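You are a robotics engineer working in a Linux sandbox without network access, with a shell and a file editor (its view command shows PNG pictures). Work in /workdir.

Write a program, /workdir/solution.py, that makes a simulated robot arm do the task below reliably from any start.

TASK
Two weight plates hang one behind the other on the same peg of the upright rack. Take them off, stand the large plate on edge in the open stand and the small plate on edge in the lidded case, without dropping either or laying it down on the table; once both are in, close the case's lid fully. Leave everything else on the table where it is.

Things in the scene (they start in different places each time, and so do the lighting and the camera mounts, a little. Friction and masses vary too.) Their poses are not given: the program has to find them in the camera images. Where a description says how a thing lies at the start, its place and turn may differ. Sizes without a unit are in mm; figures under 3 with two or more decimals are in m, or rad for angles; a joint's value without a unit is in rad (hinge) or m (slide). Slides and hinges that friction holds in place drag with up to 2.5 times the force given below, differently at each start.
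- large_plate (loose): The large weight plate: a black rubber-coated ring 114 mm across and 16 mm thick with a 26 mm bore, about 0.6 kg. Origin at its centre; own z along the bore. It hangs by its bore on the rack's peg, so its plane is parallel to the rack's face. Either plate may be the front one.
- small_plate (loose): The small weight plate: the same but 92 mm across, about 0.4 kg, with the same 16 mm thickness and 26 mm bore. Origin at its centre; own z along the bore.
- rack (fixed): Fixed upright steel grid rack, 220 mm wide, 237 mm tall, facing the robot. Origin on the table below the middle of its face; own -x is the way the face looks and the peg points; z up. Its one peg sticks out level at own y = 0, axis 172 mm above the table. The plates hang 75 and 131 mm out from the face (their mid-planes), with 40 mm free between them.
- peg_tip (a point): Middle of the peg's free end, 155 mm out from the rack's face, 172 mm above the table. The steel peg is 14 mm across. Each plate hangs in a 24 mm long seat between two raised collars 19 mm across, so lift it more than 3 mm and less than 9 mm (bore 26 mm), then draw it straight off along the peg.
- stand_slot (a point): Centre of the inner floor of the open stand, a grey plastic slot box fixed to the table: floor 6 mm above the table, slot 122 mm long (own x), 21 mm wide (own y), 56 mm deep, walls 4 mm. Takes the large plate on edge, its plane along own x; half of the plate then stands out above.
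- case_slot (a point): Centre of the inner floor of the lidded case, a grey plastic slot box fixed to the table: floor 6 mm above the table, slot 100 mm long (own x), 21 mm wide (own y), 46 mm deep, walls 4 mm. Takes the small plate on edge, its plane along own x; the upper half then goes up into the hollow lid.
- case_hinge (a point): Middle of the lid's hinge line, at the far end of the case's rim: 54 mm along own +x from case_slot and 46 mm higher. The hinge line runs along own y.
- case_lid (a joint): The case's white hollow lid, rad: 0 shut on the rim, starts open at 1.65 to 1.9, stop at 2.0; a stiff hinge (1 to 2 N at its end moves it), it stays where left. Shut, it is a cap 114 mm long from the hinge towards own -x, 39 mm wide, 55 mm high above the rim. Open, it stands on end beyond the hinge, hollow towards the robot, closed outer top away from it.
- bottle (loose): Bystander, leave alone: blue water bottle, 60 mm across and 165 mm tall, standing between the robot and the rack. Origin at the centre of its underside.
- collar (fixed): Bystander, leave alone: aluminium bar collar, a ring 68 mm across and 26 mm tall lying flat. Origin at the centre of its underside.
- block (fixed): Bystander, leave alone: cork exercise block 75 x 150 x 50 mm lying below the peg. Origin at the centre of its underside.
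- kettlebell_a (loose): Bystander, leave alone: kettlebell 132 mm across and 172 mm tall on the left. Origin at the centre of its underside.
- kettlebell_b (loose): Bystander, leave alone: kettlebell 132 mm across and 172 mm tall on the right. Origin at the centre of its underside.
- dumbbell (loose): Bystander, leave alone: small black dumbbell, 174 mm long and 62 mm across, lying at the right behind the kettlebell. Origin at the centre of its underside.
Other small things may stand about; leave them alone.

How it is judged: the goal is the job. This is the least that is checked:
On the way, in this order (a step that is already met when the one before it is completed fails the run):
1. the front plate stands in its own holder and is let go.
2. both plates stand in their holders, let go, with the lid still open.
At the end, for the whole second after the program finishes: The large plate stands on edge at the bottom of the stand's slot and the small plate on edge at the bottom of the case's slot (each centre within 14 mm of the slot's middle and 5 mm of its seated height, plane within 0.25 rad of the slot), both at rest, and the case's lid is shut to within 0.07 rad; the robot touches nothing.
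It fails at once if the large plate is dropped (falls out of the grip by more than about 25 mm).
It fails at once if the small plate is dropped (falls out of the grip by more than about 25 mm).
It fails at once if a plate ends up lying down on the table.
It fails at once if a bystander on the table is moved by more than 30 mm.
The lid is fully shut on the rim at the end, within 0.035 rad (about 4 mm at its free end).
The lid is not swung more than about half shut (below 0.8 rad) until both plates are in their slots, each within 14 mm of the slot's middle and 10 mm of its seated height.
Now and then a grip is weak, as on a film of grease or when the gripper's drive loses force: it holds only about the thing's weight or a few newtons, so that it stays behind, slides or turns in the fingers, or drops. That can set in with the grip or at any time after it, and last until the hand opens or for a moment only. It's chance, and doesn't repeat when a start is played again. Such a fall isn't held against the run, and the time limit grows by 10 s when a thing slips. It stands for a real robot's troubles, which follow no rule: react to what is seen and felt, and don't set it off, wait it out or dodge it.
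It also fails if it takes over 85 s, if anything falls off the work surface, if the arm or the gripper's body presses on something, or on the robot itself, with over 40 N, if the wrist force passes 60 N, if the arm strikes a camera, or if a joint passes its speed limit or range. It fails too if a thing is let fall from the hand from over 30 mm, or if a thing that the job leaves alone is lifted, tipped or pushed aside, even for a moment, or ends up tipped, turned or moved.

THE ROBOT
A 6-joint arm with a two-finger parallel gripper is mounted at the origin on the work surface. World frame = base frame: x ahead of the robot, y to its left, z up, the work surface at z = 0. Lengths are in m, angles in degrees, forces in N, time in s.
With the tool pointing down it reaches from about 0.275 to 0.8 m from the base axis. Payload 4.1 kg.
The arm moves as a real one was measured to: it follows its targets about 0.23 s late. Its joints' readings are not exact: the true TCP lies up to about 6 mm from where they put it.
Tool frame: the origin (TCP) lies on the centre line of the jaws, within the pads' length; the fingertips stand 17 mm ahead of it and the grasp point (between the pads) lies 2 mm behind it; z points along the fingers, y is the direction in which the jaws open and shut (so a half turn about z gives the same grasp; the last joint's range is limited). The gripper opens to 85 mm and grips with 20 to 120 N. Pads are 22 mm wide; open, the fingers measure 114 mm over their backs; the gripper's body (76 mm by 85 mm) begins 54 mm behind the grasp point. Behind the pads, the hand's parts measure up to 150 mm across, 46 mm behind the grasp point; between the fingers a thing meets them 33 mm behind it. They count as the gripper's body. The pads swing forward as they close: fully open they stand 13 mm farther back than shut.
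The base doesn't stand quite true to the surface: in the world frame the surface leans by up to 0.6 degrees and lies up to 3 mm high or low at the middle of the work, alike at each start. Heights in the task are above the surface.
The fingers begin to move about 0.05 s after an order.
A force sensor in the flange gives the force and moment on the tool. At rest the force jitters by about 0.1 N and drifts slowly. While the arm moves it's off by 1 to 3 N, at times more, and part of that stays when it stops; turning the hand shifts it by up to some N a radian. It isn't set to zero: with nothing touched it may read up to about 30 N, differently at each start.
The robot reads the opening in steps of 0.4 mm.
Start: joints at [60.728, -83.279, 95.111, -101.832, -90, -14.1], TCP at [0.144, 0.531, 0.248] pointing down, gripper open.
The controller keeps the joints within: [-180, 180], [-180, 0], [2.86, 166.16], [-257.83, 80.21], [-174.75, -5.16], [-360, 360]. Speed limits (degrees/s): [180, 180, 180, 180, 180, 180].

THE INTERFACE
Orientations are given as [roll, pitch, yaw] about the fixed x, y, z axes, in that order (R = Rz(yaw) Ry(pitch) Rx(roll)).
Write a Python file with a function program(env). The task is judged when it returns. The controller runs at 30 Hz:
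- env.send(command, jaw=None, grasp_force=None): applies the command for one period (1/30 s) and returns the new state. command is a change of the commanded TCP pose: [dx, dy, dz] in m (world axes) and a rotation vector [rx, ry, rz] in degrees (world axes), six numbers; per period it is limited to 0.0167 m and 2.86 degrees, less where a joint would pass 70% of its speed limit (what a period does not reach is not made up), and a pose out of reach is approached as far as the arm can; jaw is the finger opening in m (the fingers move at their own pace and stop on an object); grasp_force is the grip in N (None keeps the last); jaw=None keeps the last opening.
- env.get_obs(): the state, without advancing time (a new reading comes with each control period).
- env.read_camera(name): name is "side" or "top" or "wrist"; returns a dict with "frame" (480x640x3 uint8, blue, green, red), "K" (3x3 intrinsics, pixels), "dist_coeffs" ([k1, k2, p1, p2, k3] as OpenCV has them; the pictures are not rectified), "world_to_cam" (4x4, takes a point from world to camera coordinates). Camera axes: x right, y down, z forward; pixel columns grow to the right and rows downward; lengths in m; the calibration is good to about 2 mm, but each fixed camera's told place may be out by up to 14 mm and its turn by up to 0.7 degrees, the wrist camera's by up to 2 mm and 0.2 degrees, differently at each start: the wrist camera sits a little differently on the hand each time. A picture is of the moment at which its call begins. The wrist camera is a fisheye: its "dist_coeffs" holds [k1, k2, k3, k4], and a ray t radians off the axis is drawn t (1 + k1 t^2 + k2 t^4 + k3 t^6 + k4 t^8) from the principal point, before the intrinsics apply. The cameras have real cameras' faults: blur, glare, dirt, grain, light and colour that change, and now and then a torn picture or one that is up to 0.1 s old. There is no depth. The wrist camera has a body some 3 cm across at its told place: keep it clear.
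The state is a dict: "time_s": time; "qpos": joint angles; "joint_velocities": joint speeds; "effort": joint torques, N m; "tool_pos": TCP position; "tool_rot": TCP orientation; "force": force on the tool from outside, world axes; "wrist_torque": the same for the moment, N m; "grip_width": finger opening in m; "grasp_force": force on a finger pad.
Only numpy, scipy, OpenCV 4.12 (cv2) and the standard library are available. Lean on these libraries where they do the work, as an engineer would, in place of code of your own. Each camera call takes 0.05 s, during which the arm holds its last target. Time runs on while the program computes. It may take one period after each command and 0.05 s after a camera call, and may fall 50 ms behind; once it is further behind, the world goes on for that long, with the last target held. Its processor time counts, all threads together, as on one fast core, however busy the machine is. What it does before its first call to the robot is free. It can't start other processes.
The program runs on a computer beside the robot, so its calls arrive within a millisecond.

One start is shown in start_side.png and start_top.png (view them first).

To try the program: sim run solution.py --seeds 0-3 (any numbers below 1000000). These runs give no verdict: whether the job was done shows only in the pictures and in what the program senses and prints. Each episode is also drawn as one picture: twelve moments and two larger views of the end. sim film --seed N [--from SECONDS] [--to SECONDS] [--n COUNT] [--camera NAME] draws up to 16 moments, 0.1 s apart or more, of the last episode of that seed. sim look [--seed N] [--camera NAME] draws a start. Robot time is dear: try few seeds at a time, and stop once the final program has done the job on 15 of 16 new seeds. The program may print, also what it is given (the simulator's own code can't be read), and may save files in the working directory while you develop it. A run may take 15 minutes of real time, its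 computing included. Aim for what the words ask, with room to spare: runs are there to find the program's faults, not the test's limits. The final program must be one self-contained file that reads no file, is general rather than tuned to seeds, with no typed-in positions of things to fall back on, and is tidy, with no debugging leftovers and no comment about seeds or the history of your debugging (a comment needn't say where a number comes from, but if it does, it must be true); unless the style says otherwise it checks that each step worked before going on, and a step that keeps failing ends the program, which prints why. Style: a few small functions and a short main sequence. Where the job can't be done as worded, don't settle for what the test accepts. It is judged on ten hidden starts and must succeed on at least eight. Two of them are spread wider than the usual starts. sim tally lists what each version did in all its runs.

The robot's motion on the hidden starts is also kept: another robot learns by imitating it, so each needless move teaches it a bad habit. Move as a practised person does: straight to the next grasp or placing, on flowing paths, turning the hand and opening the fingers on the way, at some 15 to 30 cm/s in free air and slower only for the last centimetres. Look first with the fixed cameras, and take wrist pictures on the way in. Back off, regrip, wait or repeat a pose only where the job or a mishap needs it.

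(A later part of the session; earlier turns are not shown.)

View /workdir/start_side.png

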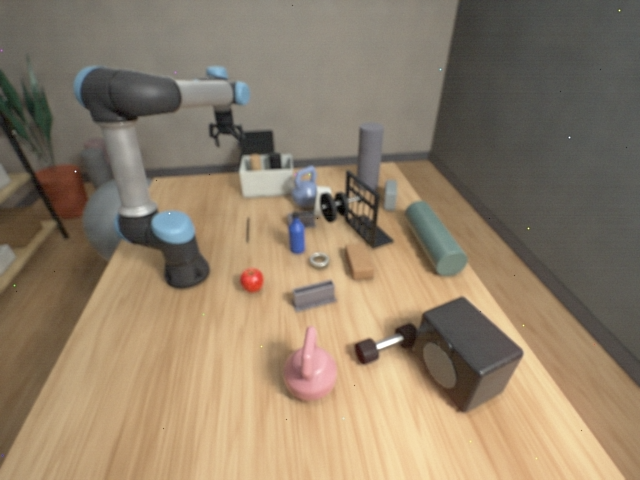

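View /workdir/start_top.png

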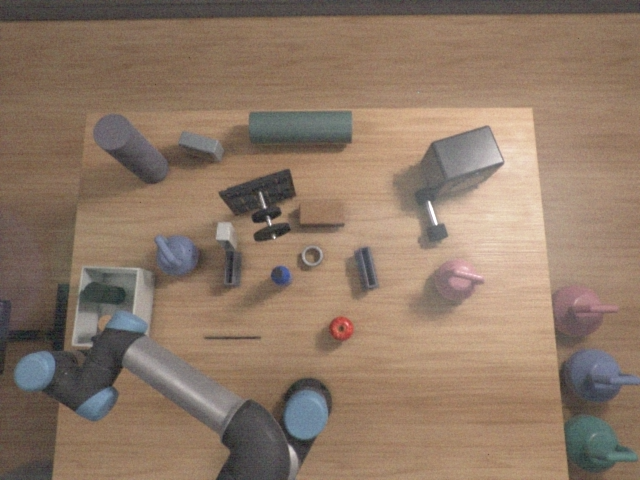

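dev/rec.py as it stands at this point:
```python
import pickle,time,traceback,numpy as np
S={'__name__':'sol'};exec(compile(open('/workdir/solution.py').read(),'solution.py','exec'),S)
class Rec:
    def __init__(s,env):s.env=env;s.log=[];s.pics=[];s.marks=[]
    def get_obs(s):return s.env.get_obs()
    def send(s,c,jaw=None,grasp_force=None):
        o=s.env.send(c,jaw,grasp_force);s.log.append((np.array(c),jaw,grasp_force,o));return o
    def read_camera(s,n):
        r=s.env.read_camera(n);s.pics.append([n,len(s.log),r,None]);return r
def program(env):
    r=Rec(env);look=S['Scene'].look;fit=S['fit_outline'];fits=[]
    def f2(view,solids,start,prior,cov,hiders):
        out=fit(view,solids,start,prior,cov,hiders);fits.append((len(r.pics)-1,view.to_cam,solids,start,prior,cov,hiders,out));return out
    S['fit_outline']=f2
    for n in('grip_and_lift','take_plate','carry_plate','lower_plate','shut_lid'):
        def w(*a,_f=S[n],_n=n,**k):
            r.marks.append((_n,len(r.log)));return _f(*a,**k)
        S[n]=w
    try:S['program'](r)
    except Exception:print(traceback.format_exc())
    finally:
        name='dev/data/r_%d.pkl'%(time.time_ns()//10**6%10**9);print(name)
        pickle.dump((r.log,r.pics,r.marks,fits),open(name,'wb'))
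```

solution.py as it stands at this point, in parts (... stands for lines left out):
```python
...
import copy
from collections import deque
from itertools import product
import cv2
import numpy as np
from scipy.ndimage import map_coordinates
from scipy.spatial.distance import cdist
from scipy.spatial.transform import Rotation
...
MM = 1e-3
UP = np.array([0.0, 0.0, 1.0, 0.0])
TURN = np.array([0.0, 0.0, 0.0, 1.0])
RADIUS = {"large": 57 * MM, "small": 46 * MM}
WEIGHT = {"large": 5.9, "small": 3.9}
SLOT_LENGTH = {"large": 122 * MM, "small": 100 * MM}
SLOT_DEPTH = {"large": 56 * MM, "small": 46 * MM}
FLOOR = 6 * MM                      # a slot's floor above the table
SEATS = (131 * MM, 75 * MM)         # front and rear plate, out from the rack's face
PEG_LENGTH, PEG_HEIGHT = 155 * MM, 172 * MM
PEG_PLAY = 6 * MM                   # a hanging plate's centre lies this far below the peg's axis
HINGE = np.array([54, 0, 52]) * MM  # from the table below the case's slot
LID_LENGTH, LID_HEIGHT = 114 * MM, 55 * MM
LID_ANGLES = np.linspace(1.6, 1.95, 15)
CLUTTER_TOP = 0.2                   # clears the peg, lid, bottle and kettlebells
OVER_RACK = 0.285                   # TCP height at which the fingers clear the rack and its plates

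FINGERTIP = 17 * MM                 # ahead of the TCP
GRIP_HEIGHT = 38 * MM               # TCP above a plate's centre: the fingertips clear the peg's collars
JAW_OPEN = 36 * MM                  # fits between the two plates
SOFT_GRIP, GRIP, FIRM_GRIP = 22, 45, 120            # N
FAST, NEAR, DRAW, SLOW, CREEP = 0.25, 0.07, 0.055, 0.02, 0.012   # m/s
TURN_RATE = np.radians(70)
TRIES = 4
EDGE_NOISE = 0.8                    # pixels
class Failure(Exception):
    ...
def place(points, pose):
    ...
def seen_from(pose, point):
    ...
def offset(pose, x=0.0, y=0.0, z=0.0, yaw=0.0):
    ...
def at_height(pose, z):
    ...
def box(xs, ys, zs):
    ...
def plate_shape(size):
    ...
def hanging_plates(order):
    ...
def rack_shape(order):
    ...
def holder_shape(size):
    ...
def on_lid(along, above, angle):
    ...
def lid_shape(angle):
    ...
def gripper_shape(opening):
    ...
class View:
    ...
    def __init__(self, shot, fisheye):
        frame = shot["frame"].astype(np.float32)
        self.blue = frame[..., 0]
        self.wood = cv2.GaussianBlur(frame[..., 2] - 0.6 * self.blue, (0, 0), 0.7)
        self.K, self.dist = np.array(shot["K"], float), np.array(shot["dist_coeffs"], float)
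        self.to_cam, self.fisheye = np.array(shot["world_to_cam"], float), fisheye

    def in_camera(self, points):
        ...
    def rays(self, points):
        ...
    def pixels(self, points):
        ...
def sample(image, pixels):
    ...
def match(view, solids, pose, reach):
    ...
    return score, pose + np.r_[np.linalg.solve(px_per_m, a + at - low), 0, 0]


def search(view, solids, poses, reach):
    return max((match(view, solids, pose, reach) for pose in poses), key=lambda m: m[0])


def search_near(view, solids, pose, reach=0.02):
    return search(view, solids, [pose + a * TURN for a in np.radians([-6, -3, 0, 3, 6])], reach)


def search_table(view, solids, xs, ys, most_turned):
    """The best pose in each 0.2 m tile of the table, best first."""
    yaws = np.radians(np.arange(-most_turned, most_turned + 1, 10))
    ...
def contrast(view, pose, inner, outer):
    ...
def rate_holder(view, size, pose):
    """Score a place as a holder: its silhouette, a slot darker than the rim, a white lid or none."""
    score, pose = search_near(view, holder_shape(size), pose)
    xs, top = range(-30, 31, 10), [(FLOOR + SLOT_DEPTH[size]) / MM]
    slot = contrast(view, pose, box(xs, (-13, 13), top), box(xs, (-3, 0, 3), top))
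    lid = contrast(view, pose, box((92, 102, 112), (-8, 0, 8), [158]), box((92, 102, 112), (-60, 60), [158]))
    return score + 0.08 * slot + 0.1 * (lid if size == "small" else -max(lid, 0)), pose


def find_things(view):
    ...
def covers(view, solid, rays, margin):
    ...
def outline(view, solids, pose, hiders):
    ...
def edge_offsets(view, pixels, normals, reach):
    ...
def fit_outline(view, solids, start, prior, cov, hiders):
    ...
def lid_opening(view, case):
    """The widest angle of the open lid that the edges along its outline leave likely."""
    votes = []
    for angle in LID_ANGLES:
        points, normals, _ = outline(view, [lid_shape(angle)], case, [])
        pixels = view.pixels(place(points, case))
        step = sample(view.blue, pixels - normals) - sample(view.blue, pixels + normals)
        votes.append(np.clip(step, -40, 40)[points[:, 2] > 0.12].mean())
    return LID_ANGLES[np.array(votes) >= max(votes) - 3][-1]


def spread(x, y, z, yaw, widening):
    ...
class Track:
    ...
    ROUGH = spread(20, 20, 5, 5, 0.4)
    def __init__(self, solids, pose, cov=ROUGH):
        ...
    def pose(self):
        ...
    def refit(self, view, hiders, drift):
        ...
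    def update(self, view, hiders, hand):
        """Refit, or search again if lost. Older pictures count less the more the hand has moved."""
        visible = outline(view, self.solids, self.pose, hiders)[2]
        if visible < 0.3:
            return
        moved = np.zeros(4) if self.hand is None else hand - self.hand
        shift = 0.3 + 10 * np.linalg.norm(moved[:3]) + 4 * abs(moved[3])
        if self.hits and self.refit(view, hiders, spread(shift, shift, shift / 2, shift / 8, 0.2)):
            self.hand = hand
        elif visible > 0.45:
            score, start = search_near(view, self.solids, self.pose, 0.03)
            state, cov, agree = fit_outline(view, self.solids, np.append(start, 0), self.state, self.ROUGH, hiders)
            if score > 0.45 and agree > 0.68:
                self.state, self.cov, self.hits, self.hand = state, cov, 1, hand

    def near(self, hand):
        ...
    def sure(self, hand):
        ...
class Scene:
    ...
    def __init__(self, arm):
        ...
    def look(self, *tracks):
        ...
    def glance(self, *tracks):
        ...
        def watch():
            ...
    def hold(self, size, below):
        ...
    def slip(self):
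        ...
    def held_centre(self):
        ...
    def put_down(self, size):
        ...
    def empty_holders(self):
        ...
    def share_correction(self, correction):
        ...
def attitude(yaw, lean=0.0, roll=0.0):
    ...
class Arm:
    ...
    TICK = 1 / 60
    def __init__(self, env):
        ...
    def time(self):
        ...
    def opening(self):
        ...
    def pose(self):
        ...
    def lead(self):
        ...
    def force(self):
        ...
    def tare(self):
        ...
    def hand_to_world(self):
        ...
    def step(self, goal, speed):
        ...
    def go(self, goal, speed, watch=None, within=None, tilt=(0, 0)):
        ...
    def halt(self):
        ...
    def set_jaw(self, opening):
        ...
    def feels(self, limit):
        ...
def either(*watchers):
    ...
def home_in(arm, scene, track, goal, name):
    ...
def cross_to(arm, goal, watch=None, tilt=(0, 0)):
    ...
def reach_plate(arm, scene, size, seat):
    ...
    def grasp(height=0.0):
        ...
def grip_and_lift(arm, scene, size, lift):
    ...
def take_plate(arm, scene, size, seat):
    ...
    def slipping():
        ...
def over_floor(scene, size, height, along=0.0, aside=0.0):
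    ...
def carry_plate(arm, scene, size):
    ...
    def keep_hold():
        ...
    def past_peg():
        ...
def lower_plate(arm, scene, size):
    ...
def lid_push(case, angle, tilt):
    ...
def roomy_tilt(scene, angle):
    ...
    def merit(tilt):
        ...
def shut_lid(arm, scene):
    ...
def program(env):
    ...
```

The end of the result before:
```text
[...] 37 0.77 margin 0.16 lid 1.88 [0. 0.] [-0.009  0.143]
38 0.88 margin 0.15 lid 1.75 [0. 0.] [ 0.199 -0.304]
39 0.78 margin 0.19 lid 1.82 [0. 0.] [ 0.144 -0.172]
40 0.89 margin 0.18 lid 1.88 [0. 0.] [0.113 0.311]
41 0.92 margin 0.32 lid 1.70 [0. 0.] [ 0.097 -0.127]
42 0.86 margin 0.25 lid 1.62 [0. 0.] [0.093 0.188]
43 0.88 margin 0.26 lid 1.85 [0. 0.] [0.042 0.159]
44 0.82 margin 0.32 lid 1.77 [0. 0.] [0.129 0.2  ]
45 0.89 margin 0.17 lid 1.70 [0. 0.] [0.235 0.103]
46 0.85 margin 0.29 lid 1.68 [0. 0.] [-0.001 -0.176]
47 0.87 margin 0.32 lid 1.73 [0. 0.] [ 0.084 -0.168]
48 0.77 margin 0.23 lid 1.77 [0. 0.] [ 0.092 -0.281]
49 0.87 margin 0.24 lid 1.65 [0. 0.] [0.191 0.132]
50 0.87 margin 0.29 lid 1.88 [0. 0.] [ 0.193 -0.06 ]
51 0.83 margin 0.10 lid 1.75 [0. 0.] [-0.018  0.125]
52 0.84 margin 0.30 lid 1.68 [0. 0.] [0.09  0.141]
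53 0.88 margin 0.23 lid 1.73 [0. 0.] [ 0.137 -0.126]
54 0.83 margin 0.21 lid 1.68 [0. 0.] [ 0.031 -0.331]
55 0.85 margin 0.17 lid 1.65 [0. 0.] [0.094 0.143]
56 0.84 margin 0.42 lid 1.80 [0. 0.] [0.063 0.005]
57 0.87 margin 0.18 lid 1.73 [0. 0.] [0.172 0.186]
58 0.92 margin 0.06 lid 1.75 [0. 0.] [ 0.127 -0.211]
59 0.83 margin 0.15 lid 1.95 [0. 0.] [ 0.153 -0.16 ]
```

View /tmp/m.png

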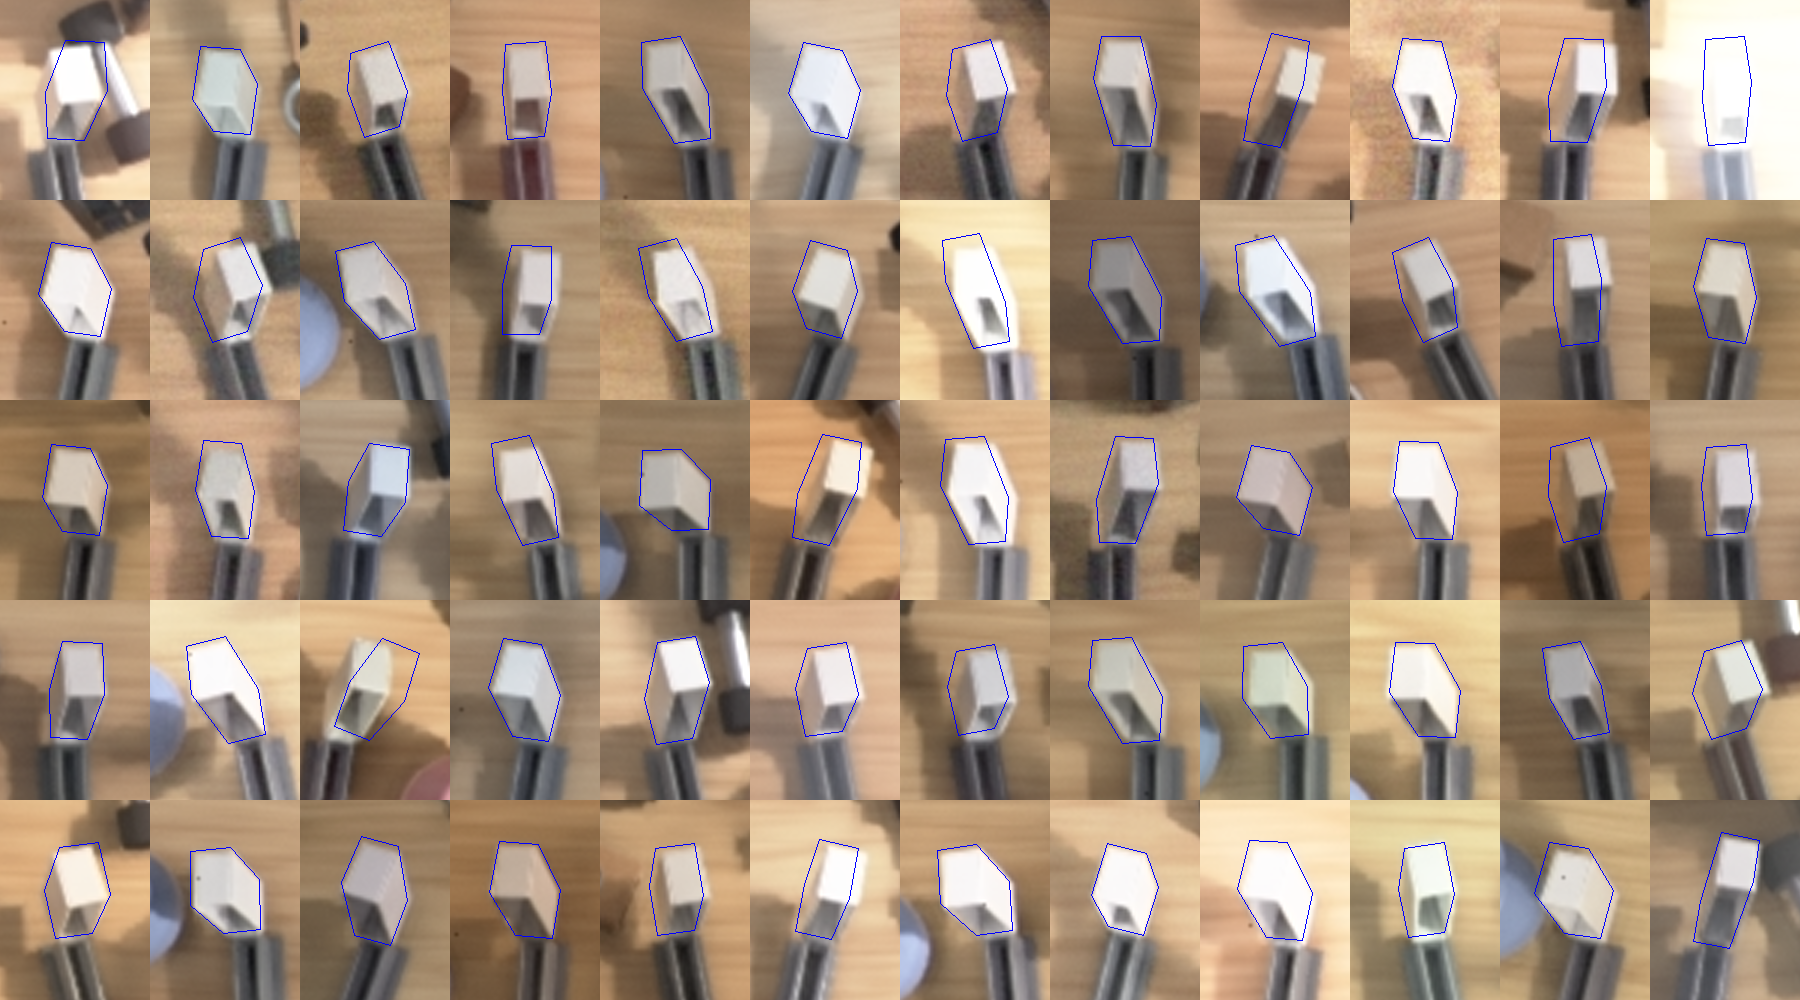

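```bash
cd /workdir; (for s in $(seq 60 119); do p=$(sim look --seed $s --camera top | awk '{print $2}'); mv $p dev/looks/top_$s.png; done); cat > dev/t9.py <<'E'
import sys,time,pickle,glob,types;sys.path.insert(0,'.')
import solution
from solution import *
from multiprocessing import Pool
np.set_printoptions(precision=2,suppress=True,linewidth=170)
cal=pickle.load(open(sorted(glob.glob('dev/data/g_*'))[0],'rb'))['top'][0]
rate=solution.rate_holder;L=[]
def r2(v,size,p):
    r=rate(v,size,p);L.append((size,*r));return r
solution.rate_holder=r2
def one(a):
    i,k=a
    im=cv2.imread(f'dev/looks/top_{i}.png');v=View(dict(cal,frame=im),False);L.clear()
    f=cv2.GaussianBlur(im.astype('f4'),(0,0),.7)
    if k==1:v.wood=f[...,2]-.85*f[...,0]
    if k==2:v.wood=100*(np.log(f[...,2]+20)-.7*np.log(f[...,0]+20))
    if k==3:v.wood=100*(np.log(f[...,2]+20)-.85*np.log(f[...,0]+20))
    sc,order,rack,h=find_things(v)
    P=sorted([(s[1]+c[1],s[2],c[2]) for s in L if s[0]=='large' for c in L if c[0]=='small' and np.linalg.norm(s[2][:2]-c[2][:2])>.08],key=lambda p:-p[0])
    q=[p for p in P if np.linalg.norm((p[1]-P[0][1])[:2])>.03 or np.linalg.norm((p[2]-P[0][2])[:2])>.03][0]
    return sc,P[0][0]-q[0],order[0],rack,h['large'],h['small'],q[1],q[2]
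with Pool(4) as p:R={k:p.map(one,[(i,k) for i in range(120)]) for k in range(4)}
for k,r in R.items():
    print(k,'score',np.sort([x[0] for x in r])[:6],'margin',np.sort([x[1] for x in r])[:8])
    for i,x in enumerate(r):
        b=R[0][i];d=max(np.linalg.norm((x[j]-b[j])[:2]) for j in(3,4,5))
        if x[1]<.06 or d>.02 or x[2]!=b[2]:print('  ',i,round(x[1],2),x[2],b[2],round(d,3),*[y[[0,1,3]] for y in x[4:]])
E
python3 dev/t9.py
```

```text
0 score [0.7  0.73 0.73 0.74 0.75 0.75] margin [0.03 0.03 0.04 0.05 0.05 0.05 0.06 0.07]
   1 0.05 small small 0.0 [ 0.4  -0.16 -0.23] [ 0.38  0.19 -0.1 ] [ 0.4  -0.16 -0.23] [0.45 0.1  0.3 ]
   11 0.03 small small 0.0 [0.44 0.11 0.  ] [ 0.38 -0.19  0.05] [ 0.4  -0.19  0.1 ] [0.44 0.11 0.  ]
   12 0.05 large large 0.0 [ 0.38 -0.33 -0.07] [ 0.45  0.27 -0.17] [0.4  0.11 0.75] [ 0.38 -0.33 -0.12]
   21 0.04 small small 0.0 [0.35 0.37 0.35] [ 0.47 -0.14  0.4 ] [ 0.48 -0.13  0.35] [0.35 0.37 0.35]
   69 0.05 large large 0.0 [ 0.4   0.31 -0.3 ] [ 0.54 -0.25  0.23] [ 0.41 -0.05  0.75] [ 0.54 -0.25  0.23]
   97 0.03 large large 0.0 [ 0.55  0.12 -0.12] [ 0.53 -0.29  0.23] [ 0.34  0.05 -0.7 ] [ 0.53 -0.29  0.23]
1 score [0.69 0.7  0.73 0.75 0.78 0.78] margin [0.01 0.05 0.05 0.07 0.1  0.1  0.1  0.1 ]
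   11 0.05 small small 0.301 [ 0.4  -0.19  0.05] [ 0.45  0.11 -0.05] [ 0.45  0.11 -0.07] [ 0.39 -0.19  0.05]
   21 0.05 small small 0.004 [0.35 0.37 0.35] [ 0.47 -0.14  0.4 ] [ 0.48 -0.13  0.35] [0.35 0.37 0.35]
   113 0.01 small small 0.003 [ 0.4  -0.23 -0.3 ] [0.45 0.28 0.23] [0.47 0.29 0.28] [ 0.4  -0.23 -0.24]
2 score [0.64 0.67 0.72 0.74 0.75 0.76] margin [0.02 0.03 0.04 0.07 0.07 0.08 0.08 0.08]
   11 0.02 small small 0.298 [ 0.4  -0.19  0.1 ] [ 0.45  0.11 -0.05] [ 0.45  0.11 -0.07] [ 0.39 -0.19  0.05]
   21 0.04 small small 0.003 [0.35 0.37 0.35] [ 0.47 -0.14  0.45] [ 0.48 -0.13  0.35] [0.35 0.37 0.35]
   103 0.08 small small 0.645 [0.44 0.32 0.05] [ 0.46 -0.32 -0.47] [ 0.45 -0.31 -0.52] [0.44 0.32 0.  ]
   113 0.03 small small 0.003 [ 0.4  -0.23 -0.3 ] [0.45 0.28 0.24] [0.47 0.29 0.28] [ 0.4  -0.23 -0.3 ]
3 score [0.49 0.66 0.7  0.71 0.72 0.73] margin [0.   0.01 0.06 0.06 0.06 0.06 0.07 0.09]
   11 0.09 small small 0.301 [ 0.4  -0.19  0.07] [0.45 0.11 0.  ] [ 0.45  0.11 -0.05] [ 0.39 -0.19  0.07]
   21 0.0 small small 0.005 [0.35 0.37 0.35] [ 0.47 -0.14  0.4 ] [ 0.48 -0.13  0.35] [0.35 0.37 0.35]
   72 0.06 small small 0.003 [ 0.46 -0.28 -0.07] [0.55 0.32 0.12] [0.56 0.32 0.23] [ 0.46 -0.28 -0.1 ]
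   88 0.06 small small 0.101 [0.41 0.28 0.23] [ 0.58 -0.17  0.05] [ 0.57 -0.17  0.1 ] [0.41 0.28 0.17]
   98 0.01 large large 0.649 [ 0.55 -0.27 -0.23] [ 0.38  0.36 -0.1 ] [ 0.38  0.36 -0.1 ] [ 0.46 -0.26 -0.07]
   103 0.07 small small 0.646 [0.44 0.32 0.  ] [ 0.47 -0.32 -0.47] [0.44 0.32 0.  ] [ 0.41 -0.06  0.8 ]
   113 0.06 small small 0.004 [ 0.4  -0.23 -0.3 ] [0.45 0.28 0.17] [0.47 0.29 0.28] [ 0.4  -0.23 -0.3 ]
```

```bash
cd /workdir; cat > dev/t10.py <<'E'
import sys,time,pickle,glob,types;sys.path.insert(0,'.')
from solution import *
cal=pickle.load(open(sorted(glob.glob('dev/data/g_*'))[0],'rb'))['top'][0]
out=[]
for i in map(int,sys.argv[1:]):
    im=cv2.imread(f'dev/looks/top_{i}.png');v=View(dict(cal,frame=im),False)
    sc,order,rack,h=find_things(v);im=cv2.resize(im,None,fx=2,fy=2,interpolation=cv2.INTER_CUBIC)
    for sol,p,c in((rack_shape(order),rack,(0,255,0)),(holder_shape('large')[1:],h['large'],(0,0,255)),(holder_shape('small')[1:],h['small'],(255,0,0))):
        for s in sol:cv2.polylines(im,[cv2.convexHull((v.pixels(place(s,p))*2+.5).round().astype('i4'))],True,c,1)
    out.append(im[260:680,300:950])
cv2.imwrite('/tmp/m.png',np.vstack([np.hstack(out[i:i+3]) for i in range(0,len(out),3)]))
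E
python3 dev/t10.py 1 11 12 21 69 97 103 113 98
```

View /tmp/m.png

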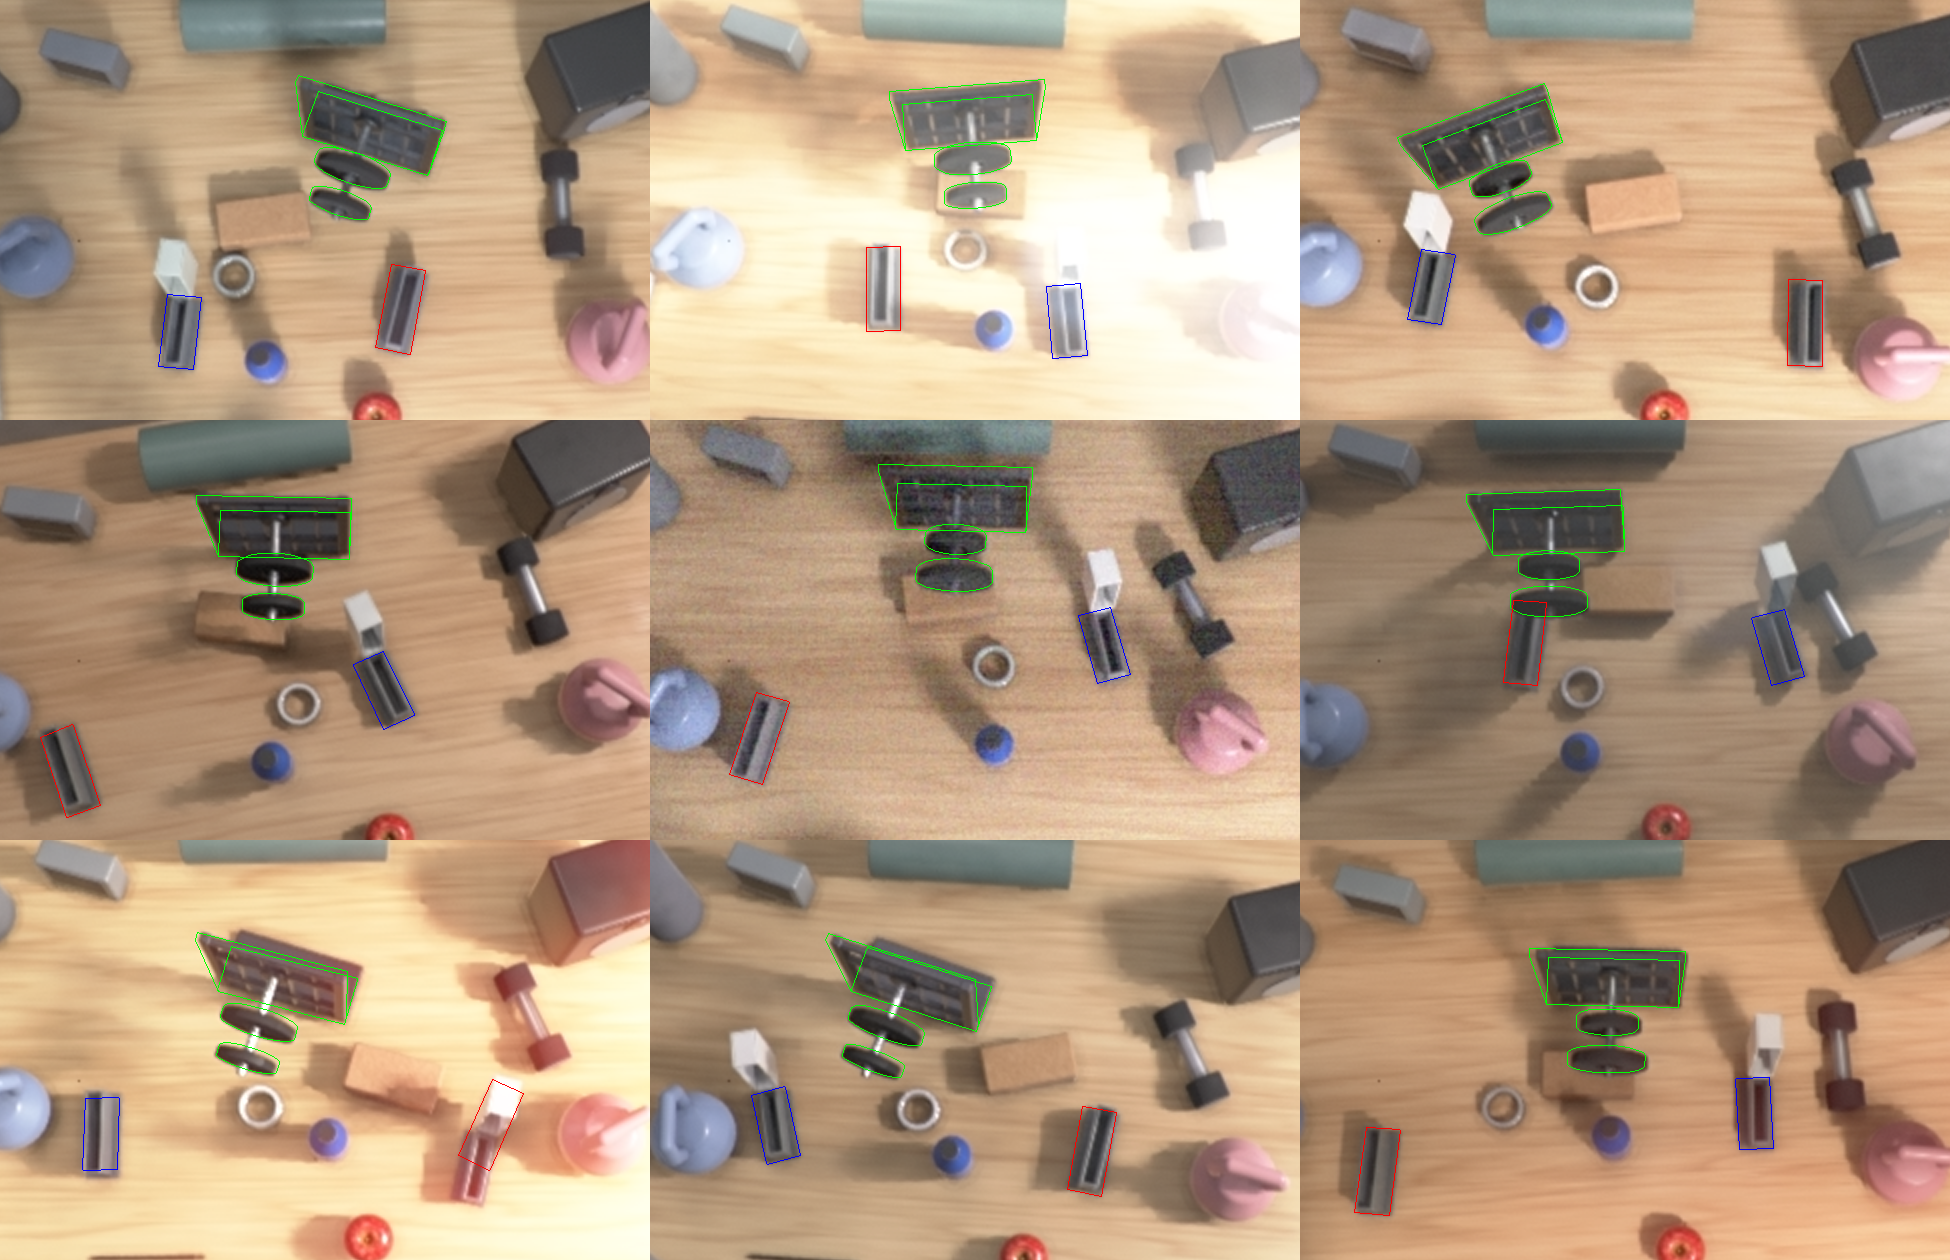

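```bash
cd /workdir; cat > dev/t9.py <<'E'
import sys,time,pickle,glob,types,copy;sys.path.insert(0,'.')
import solution
from solution import *
from multiprocessing import Pool
np.set_printoptions(precision=2,suppress=True,linewidth=170)
cal=pickle.load(open(sorted(glob.glob('dev/data/g_*'))[0],'rb'))['top'][0]
rate=solution.rate_holder;L=[]
def r2(v,size,p):
    r=rate(v,size,p);L.append((size,*r));return r
solution.rate_holder=r2
def one(a):
    i,k=a
    im=cv2.imread(f'dev/looks/top_{i}.png');v=View(dict(cal,frame=im),False);L.clear()
    f=cv2.GaussianBlur(im.astype('f4'),(0,0),.7);B,G,R=f[...,0],f[...,1],f[...,2]
    blue=np.maximum(B-np.maximum(G,R)-12,0)
    if k==1:v.wood=(R+G)/2-.6*B
    if k==2:v.wood=(R+G)/2-.6*B+2*blue
    if k==3:v.wood=(R+G)/2-.75*B+2*blue
    if k==4:v.wood=.7*R+.3*G-.7*B+2*blue
    if k==5:v.wood=(R+G)/2-.45*B+2*blue
    sc,order,rack,h=find_things(v)
    P=sorted([(s[1]+c[1],s[2],c[2]) for s in L if s[0]=='large' for c in L if c[0]=='small' and np.linalg.norm(s[2][:2]-c[2][:2])>.08],key=lambda p:-p[0])
    q=[p for p in P if np.linalg.norm((p[1]-P[0][1])[:2])>.03 or np.linalg.norm((p[2]-P[0][2])[:2])>.03][0]
    return sc,P[0][0]-q[0],order[0],rack,h['large'],h['small'],q[1],q[2]
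with Pool(4) as p:R={k:p.map(one,[(i,k) for i in range(120)]) for k in range(6)}
for k,r in R.items():
    print(k,'score',np.sort([x[0] for x in r])[:6],'margin',np.sort([x[1] for x in r])[:8])
    for i,x in enumerate(r):
        b=R[0][i];d=max(np.linalg.norm((x[j]-b[j])[:2]) for j in(3,4,5))
        if x[1]<.06 or d>.02 or x[2]!=b[2]:print('  ',i,round(x[1],2),x[2],b[2],round(d,3),*[y[[0,1,3]] for y in x[4:]])
E
python3 dev/t9.py
```

```text
0 score [0.7  0.73 0.73 0.74 0.75 0.75] margin [0.03 0.03 0.04 0.05 0.05 0.05 0.06 0.07]
   1 0.05 small small 0.0 [ 0.4  -0.16 -0.23] [ 0.38  0.19 -0.1 ] [ 0.4  -0.16 -0.23] [0.45 0.1  0.3 ]
   11 0.03 small small 0.0 [0.44 0.11 0.  ] [ 0.38 -0.19  0.05] [ 0.4  -0.19  0.1 ] [0.44 0.11 0.  ]
   12 0.05 large large 0.0 [ 0.38 -0.33 -0.07] [ 0.45  0.27 -0.17] [0.4  0.11 0.75] [ 0.38 -0.33 -0.12]
   21 0.04 small small 0.0 [0.35 0.37 0.35] [ 0.47 -0.14  0.4 ] [ 0.48 -0.13  0.35] [0.35 0.37 0.35]
   69 0.05 large large 0.0 [ 0.4   0.31 -0.3 ] [ 0.54 -0.25  0.23] [ 0.41 -0.05  0.75] [ 0.54 -0.25  0.23]
   97 0.03 large large 0.0 [ 0.55  0.12 -0.12] [ 0.53 -0.29  0.23] [ 0.34  0.05 -0.7 ] [ 0.53 -0.29  0.23]
1 score [0.66 0.69 0.7  0.71 0.72 0.73] margin [0.   0.   0.   0.03 0.04 0.04 0.04 0.04]
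   1 0.04 small small 0.003 [ 0.4  -0.16 -0.23] [ 0.38  0.19 -0.1 ] [ 0.4  -0.16 -0.23] [0.45 0.1  0.3 ]
   5 0.04 small small 0.003 [ 0.46 -0.29  0.35] [ 0.49  0.24 -0.28] [0.65 0.34 0.8 ] [ 0.46 -0.29  0.3 ]
   12 0.05 large large 0.003 [ 0.38 -0.33 -0.05] [ 0.45  0.27 -0.17] [0.41 0.11 0.7 ] [ 0.38 -0.33 -0.1 ]
   16 0.0 large large 0.466 [0.51 0.19 0.3 ] [ 0.46 -0.27 -0.12] [ 0.45 -0.27 -0.07] [0.5  0.19 0.3 ]
   21 0.06 small small 0.003 [0.35 0.37 0.35] [ 0.47 -0.14  0.4 ] [ 0.48 -0.13  0.35] [0.35 0.37 0.35]
   38 0.05 large large 0.205 [ 0.37  0.31 -0.12] [ 0.61 -0.28  0.65] [ 0.6  -0.28  0.65] [ 0.37  0.31 -0.12]
   58 0.04 small small 0.0 [ 0.32 -0.27 -0.3 ] [ 0.4   0.33 -0.17] [ 0.29 -0.07  0.75] [ 0.32 -0.27 -0.3 ]
   69 0.0 large large 0.354 [ 0.41 -0.05  0.7 ] [ 0.53 -0.25  0.28] [ 0.4   0.31 -0.3 ] [ 0.53 -0.25  0.28]
   93 0.04 large large 0.004 [0.38 0.25 0.17] [ 0.43 -0.29  0.59] [ 0.42 -0.29  0.7 ] [0.38 0.25 0.17]
   97 0.0 large large 0.003 [ 0.56  0.12 -0.12] [ 0.53 -0.29  0.17] [ 0.34  0.05 -0.7 ] [ 0.53 -0.29  0.17]
   98 0.06 large large 0.003 [ 0.38  0.36 -0.1 ] [ 0.46 -0.25  0.  ] [0.45 0.01 0.8 ] [ 0.46 -0.25  0.  ]
   103 0.24 small small 0.632 [0.44 0.32 0.05] [ 0.37 -0.27 -0.42] [ 0.38 -0.28 -0.47] [0.44 0.32 0.  ]
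   111 0.03 small small 0.003 [ 0.51 -0.17 -0.07] [0.4  0.22 0.17] [0.5  0.37 0.59] [0.4  0.22 0.17]
2 score [0.66 0.69 0.7  0.71 0.72 0.73] margin [0.   0.   0.02 0.03 0.04 0.04 0.04 0.04]
   1 0.04 small small 0.003 [ 0.4  -0.16 -0.23] [ 0.38  0.19 -0.1 ] [ 0.4  -0.16 -0.23] [0.45 0.1  0.3 ]
   16 0.0 large large 0.466 [0.51 0.19 0.3 ] [ 0.46 -0.27 -0.12] [ 0.45 -0.27 -0.07] [0.5  0.19 0.3 ]
   21 0.06 small small 0.003 [0.35 0.37 0.35] [ 0.47 -0.14  0.4 ] [ 0.48 -0.13  0.35] [0.35 0.37 0.35]
   38 0.05 large large 0.205 [ 0.37  0.31 -0.12] [ 0.61 -0.28  0.65] [ 0.6  -0.28  0.65] [ 0.37  0.31 -0.12]
   58 0.03 small small 0.0 [ 0.32 -0.27 -0.3 ] [ 0.4   0.33 -0.17] [ 0.29 -0.07  0.75] [ 0.32 -0.27 -0.3 ]
   69 0.02 large large 0.003 [ 0.4   0.31 -0.3 ] [ 0.53 -0.25  0.28] [ 0.43 -0.02  0.7 ] [ 0.53 -0.25  0.28]
   72 0.04 small small 0.0 [ 0.46 -0.28 -0.07] [0.55 0.32 0.07] [ 0.45 -0.05  0.63] [ 0.47 -0.28 -0.1 ]
   78 0.06 large large 0.0 [ 0.4  -0.35  0.3 ] [0.5  0.13 0.  ] [0.55 0.5  0.35] [0.5  0.13 0.  ]
   93 0.04 large large 0.004 [0.38 0.25 0.17] [ 0.43 -0.29  0.59] [ 0.42 -0.29  0.7 ] [0.38 0.25 0.17]
   97 0.04 large large 0.003 [ 0.56  0.12 -0.12] [ 0.53 -0.29  0.17] [ 0.34  0.05 -0.7 ] [ 0.53 -0.29  0.17]
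   98 0.05 large large 0.003 [ 0.38  0.36 -0.1 ] [ 0.46 -0.25  0.  ] [0.45 0.01 0.8 ] [ 0.46 -0.25  0.  ]
   103 0.24 small small 0.632 [0.44 0.32 0.05] [ 0.37 -0.27 -0.42] [ 0.38 -0.28 -0.47] [0.44 0.32 0.  ]
   111 0.0 small small 0.003 [ 0.51 -0.17 -0.07] [0.4  0.22 0.17] [0.5  0.36 0.59] [0.4  0.22 0.17]
3 score [0.69 0.73 0.73 0.75 0.76 0.77] margin [0.03 0.04 0.05 0.06 0.07 0.07 0.07 0.08]
   11 0.03 small small 0.003 [0.44 0.11 0.  ] [ 0.39 -0.19  0.05] [ 0.4  -0.19  0.1 ] [ 0.45  0.11 -0.05]
   72 0.04 small small 0.003 [ 0.46 -0.28 -0.07] [0.55 0.32 0.07] [0.56 0.32 0.17] [ 0.47 -0.28 -0.1 ]
   103 0.23 small small 0.631 [0.44 0.32 0.  ] [ 0.37 -0.28 -0.3 ] [ 0.43 -0.31 -0.52] [0.44 0.32 0.  ]
   113 0.05 small small 0.0 [ 0.4  -0.23 -0.24] [0.45 0.28 0.23] [0.47 0.29 0.24] [ 0.4  -0.23 -0.24]
4 score [0.7  0.73 0.73 0.75 0.75 0.77] margin [0.03 0.04 0.05 0.05 0.06 0.06 0.06 0.07]
   11 0.03 small small 0.003 [0.44 0.11 0.  ] [ 0.38 -0.19  0.05] [ 0.4  -0.19  0.1 ] [ 0.45  0.11 -0.05]
   58 0.05 small small 0.0 [ 0.32 -0.27 -0.3 ] [ 0.4   0.33 -0.17] [ 0.29 -0.07  0.75] [ 0.32 -0.27 -0.3 ]
   72 0.04 small small 0.003 [ 0.46 -0.28 -0.07] [0.55 0.32 0.07] [0.56 0.32 0.17] [ 0.47 -0.28 -0.1 ]
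   97 0.06 large large 0.0 [ 0.55  0.12 -0.12] [ 0.53 -0.29  0.23] [ 0.34  0.05 -0.7 ] [ 0.53 -0.29  0.23]
   113 0.05 small small 0.0 [ 0.4  -0.23 -0.24] [0.45 0.28 0.23] [0.47 0.29 0.24] [ 0.4  -0.23 -0.24]
5 score [0.66 0.67 0.7  0.7  0.71 0.71] margin [0.02 0.02 0.02 0.03 0.03 0.03 0.03 0.03]
   1 0.04 small small 0.117 [ 0.41 -0.16 -0.23] [0.45 0.1  0.3 ] [ 0.41 -0.16 -0.23] [ 0.38  0.2  -0.05]
   5 0.02 small small 0.661 [0.65 0.34 0.8 ] [ 0.46 -0.29  0.3 ] [ 0.46 -0.29  0.35] [ 0.49  0.24 -0.28]
   12 0.05 large large 0.606 [0.44 0.14 0.75] [ 0.38 -0.33 -0.1 ] [0.46 0.29 0.24] [ 0.38 -0.33 -0.1 ]
   16 0.03 large large 0.003 [ 0.45 -0.27 -0.1 ] [0.5  0.19 0.3 ] [ 0.45 -0.27 -0.1 ] [ 0.62 -0.37  0.58]
   37 0.06 small small 0.003 [ 0.54 -0.21 -0.23] [0.37 0.28 0.23] [ 0.54 -0.21 -0.23] [ 0.32 -0.11 -0.8 ]
   38 0.03 large large 0.205 [ 0.37  0.31 -0.12] [ 0.61 -0.28  0.65] [ 0.37  0.31 -0.12] [ 0.28 -0.08  0.8 ]
   39 0.03 large large 0.006 [ 0.41 -0.17 -0.17] [ 0.43  0.28 -0.17] [0.6  0.25 0.42] [ 0.43  0.28 -0.17]
   51 0.05 small small 0.003 [ 0.49 -0.19 -0.35] [ 0.46  0.27 -0.1 ] [ 0.49 -0.19 -0.35] [ 0.49 -0.36 -0.8 ]
   58 0.04 small small 0.004 [ 0.32 -0.27 -0.3 ] [ 0.4   0.33 -0.23] [ 0.29 -0.07  0.75] [ 0.32 -0.27 -0.3 ]
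   64 0.08 small small 0.656 [ 0.48 -0.2   0.3 ] [ 0.64 -0.34  0.58] [0.44 0.3  0.52] [ 0.48 -0.2   0.3 ]
   69 0.06 large large 0.333 [ 0.43 -0.02  0.7 ] [ 0.53 -0.25  0.24] [0.47 0.01 0.7 ] [ 0.53 -0.25  0.24]
   72 0.03 small small 0.625 [0.55 0.33 0.47] [ 0.47 -0.28 -0.07] [ 0.45 -0.04  0.63] [ 0.47 -0.28 -0.07]
   88 0.06 small small 0.003 [0.4  0.28 0.3 ] [ 0.48 -0.18  0.23] [0.4  0.28 0.3 ] [ 0.58 -0.36  0.4 ]
   93 0.03 large large 0.004 [0.38 0.25 0.17] [ 0.43 -0.29  0.59] [ 0.42 -0.29  0.7 ] [0.38 0.25 0.17]
   94 0.03 small small 0.004 [ 0.38 -0.21 -0.23] [ 0.42  0.31 -0.17] [0.43 0.31 0.17] [ 0.39 -0.21 -0.28]
   97 0.02 large large 0.234 [ 0.33  0.07 -0.7 ] [ 0.53 -0.29  0.17] [ 0.56  0.12 -0.12] [ 0.53 -0.29  0.17]
   98 0.02 large large 0.003 [ 0.38  0.36 -0.1 ] [ 0.46 -0.25  0.  ] [0.45 0.01 0.8 ] [ 0.46 -0.25  0.  ]
   99 0.05 large large 0.005 [ 0.48 -0.21 -0.3 ] [ 0.45  0.21 -0.17] [ 0.48 -0.21 -0.3 ] [ 0.36  0.09 -0.8 ]
   103 0.25 small small 0.632 [0.44 0.32 0.05] [ 0.37 -0.27 -0.42] [ 0.38 -0.28 -0.47] [0.44 0.32 0.  ]
   107 0.04 small small 0.003 [ 0.34 -0.29 -0.23] [ 0.51  0.34 -0.23] [ 0.37  0.04 -0.8 ] [ 0.34 -0.29 -0.23]
   111 0.03 small small 0.543 [0.49 0.36 0.65] [0.4  0.22 0.17] [ 0.51 -0.17 -0.07] [0.4  0.22 0.17]
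   113 0.03 small small 0.003 [ 0.4  -0.23 -0.23] [0.45 0.28 0.23] [ 0.4  -0.23 -0.23] [ 0.34 -0.41 -0.07]
```

```bash
cd /workdir; python3 - <<'E'
s=open('solution.py').read()
def rep(a,b):
    global s
    assert s.count(a)==1,(s.count(a),a)
    s=s.replace(a,b)
rep('''        frame = shot["frame"].astype(np.float32)
        self.blue = frame[..., 0]
        self.wood = cv2.GaussianBlur(frame[..., 2] - 0.6 * self.blue, (0, 0), 0.7)
''','''        self.blue, green, red = cv2.split(cv2.GaussianBlur(shot["frame"].astype(np.float32), (0, 0), 0.7))
        vivid_blue = np.maximum(self.blue - np.maximum(green, red) - 18, 0)   # the bottle is not grey
        self.wood = (red + green) / 2 - 0.75 * self.blue + 2 * vivid_blue
''')
rep('''    lid = contrast(view, pose, box((92, 102, 112), (-8, 0, 8), [158]), box((92, 102, 112), (-60, 60), [158]))
    return score + 0.08 * slot + 0.1 *''','''    around = np.vstack([box((92, 102, 112), (-55, 55), [158]), box([165], (-20, 0, 20), [158])])
    lid = contrast(view, pose, box((92, 102, 112), (-8, 0, 8), [158]), around)
    return score + 0.08 * slot + 0.14 *''')
rep('''def search_near(view, solids, pose, reach=0.02):
    return search(view, solids, [pose + a * TURN for a in np.radians([-6, -3, 0, 3, 6])], reach)''','''def search_near(view, solids, pose, reach=0.02, turn=3):
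    return search(view, solids, [pose + a * TURN for a in np.radians(turn * np.arange(-2, 3))], reach)''')
rep("search_near(view, self.solids, self.pose, 0.03)","search_near(view, self.solids, self.pose, 0.03, 5)")
rep("return LID_ANGLES[np.array(votes) >= max(votes) - 3][-1]","return min(LID_ANGLES[np.array(votes) >= max(votes) - 3][-1] + 0.05, LID_ANGLES[-1])")
rep("np.linspace(1.6, 1.95, 15)","np.linspace(1.62, 1.92, 13)")
open('solution.py','w').write(s)
s=open('dev/t9.py').read()
s=s.replace("range(6)","range(1)").replace("b=R[0][i];","b=R[0][i];").replace("x[1]<.06","x[1]<.1")
s+='''
import os
if not os.path.exists('dev/truth.pkl'):
    with Pool(4) as p:pickle.dump(p.map(one,[(i,3) for i in range(120)]),open('dev/truth.pkl','wb'))
T=pickle.load(open('dev/truth.pkl','rb'))
print([i for i,(x,b) in enumerate(zip(R[0],T)) if x[2]!=b[2] or max(np.linalg.norm((x[j]-b[j])[:2]) for j in(3,4,5))>.015])
'''
open('dev/t9.py','w').write(s)
E
python3 dev/t9.py; sim run dev/rec.py --seeds 1-4
```

```text
0 score [0.69 0.72 0.73 0.73 0.75 0.76] margin [0.02 0.06 0.1  0.1  0.11 0.12 0.12 0.13]
   1 0.1 small small 0.0 [ 0.4  -0.16 -0.23] [ 0.38  0.19 -0.1 ] [ 0.4  -0.16 -0.23] [0.45 0.1  0.3 ]
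   21 0.06 small small 0.0 [0.35 0.37 0.35] [ 0.47 -0.14  0.45] [ 0.48 -0.13  0.35] [0.35 0.37 0.35]
   97 0.02 large large 0.0 [ 0.55  0.12 -0.12] [ 0.53 -0.29  0.23] [ 0.34  0.05 -0.7 ] [ 0.53 -0.29  0.23]
[]
seed 1: ran (33.37 s, 0.78 s of it while the program computed)
  peaks (forces smoothed over 0.04 s; joint_speed as a share of its limit): {'wrist_N': 47.75, 'joint_speed': 0.5}
  printed:
    lift small [-0.6  0.6 -4.5] -0.1 45
    insert small 0.0 0.5 [-4.4 -0.8 16.8] [ -1.   -0.1 -37.6] 0.3 9.7
    lift large [ 0.2 -0.1 -5.8] -0.1 44
    insert large 0.0 3.2 [-3.6  2.7 17.4] [ -0.9  -0.3 -39. ] 4.0 9.1
    lid 1.745 (0.0, 0.0)
    shut -2.1 [-20.6  -2.5  36.2]
    done: both plates stand in their holders and the lid is shut
    dev/data/r_226287982.pkl
seed 2: ran (33.47 s, 0.69 s of it while the program computed)
  peaks (forces smoothed over 0.04 s; joint_speed as a share of its limit): {'wrist_N': 32.05, 'joint_speed': 0.5}
  printed:
    lift small [ 0.2 -0.2 -4.2] -0.4 45
    insert small 0.0 0.7 [-3.3  3.8 21.8] [ -0.3  -1.2 -35.7] 3.5 8.0
    lift large [-0.4  0.1 -6.9] -0.1 44
    insert large 0.0 0.1 [-5.1 -1.1 18.9] [ -0.9  -1.6 -38.4] 0.2 8.8
    lid 1.745 (0.0, 0.0)
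    shut -0.2 [-10.2   6.1  24.6]
    done: both plates stand in their holders and the lid is shut
    dev/data/r_226290326.pkl
seed 3: ran (33.1 s, 0.7 s of it while the program computed)
  peaks (forces smoothed over 0.04 s; joint_speed as a share of its limit): {'wrist_N': 39.43, 'joint_speed': 0.52}
  printed:
    lift small [ 0.4 -0.3 -5. ] -0.5 44
    insert small 0.0 1.6 [-2.6  1.6 14.8] [ -0.2  -0.8 -34.2] 3.0 7.3
    lift large [-0.4  0.6 -6.6] -0.5 44
    insert large 0.0 0.0 [-1.5 -0.7 12.7] [ -1.   -0.7 -35.2] 1.5 8.5
    lid 1.895 (0.0, 0.0)
    shut 0.0 [-15.6   6.   30.8]
    done: both plates stand in their holders and the lid is shut
    dev/data/r_226289466.pkl
seed 4: ran (32.59 s, 0.69 s of it while the program computed)
  peaks (forces smoothed over 0.04 s; joint_speed as a share of its limit): {'wrist_N': 32.14, 'joint_speed': 0.57}
  printed:
    lift large [-0.1 -0.4 -5.4] -0.5 44
    insert large 0.0 -0.1 [-2.3  2.8 14.9] [ -0.8  -0.9 -36.7] 6.4 5.7
    lift small [ 0.   0.2 -4.9] -0.3 45
    insert small 0.0 3.6 [-3.6 -0.4 13.9] [ -0.2  -1.4 -37.2] -1.1 4.7
    lid 1.92 (0.0, 0.0)
    shut 2.0 [-14.3  -4.3  25.7]
    done: both plates stand in their holders and the lid is shut
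    dev/data/r_226289896.pkl
seed 1 drawn, picture: /workdir/pics/film_10_1.png
seed 2 drawn, picture: /workdir/pics/film_10_2.png
seed 3 drawn, picture: /workdir/pics/film_10_3.png
seed 4 drawn, picture: /workdir/pics/film_10_4.png
4 run
```

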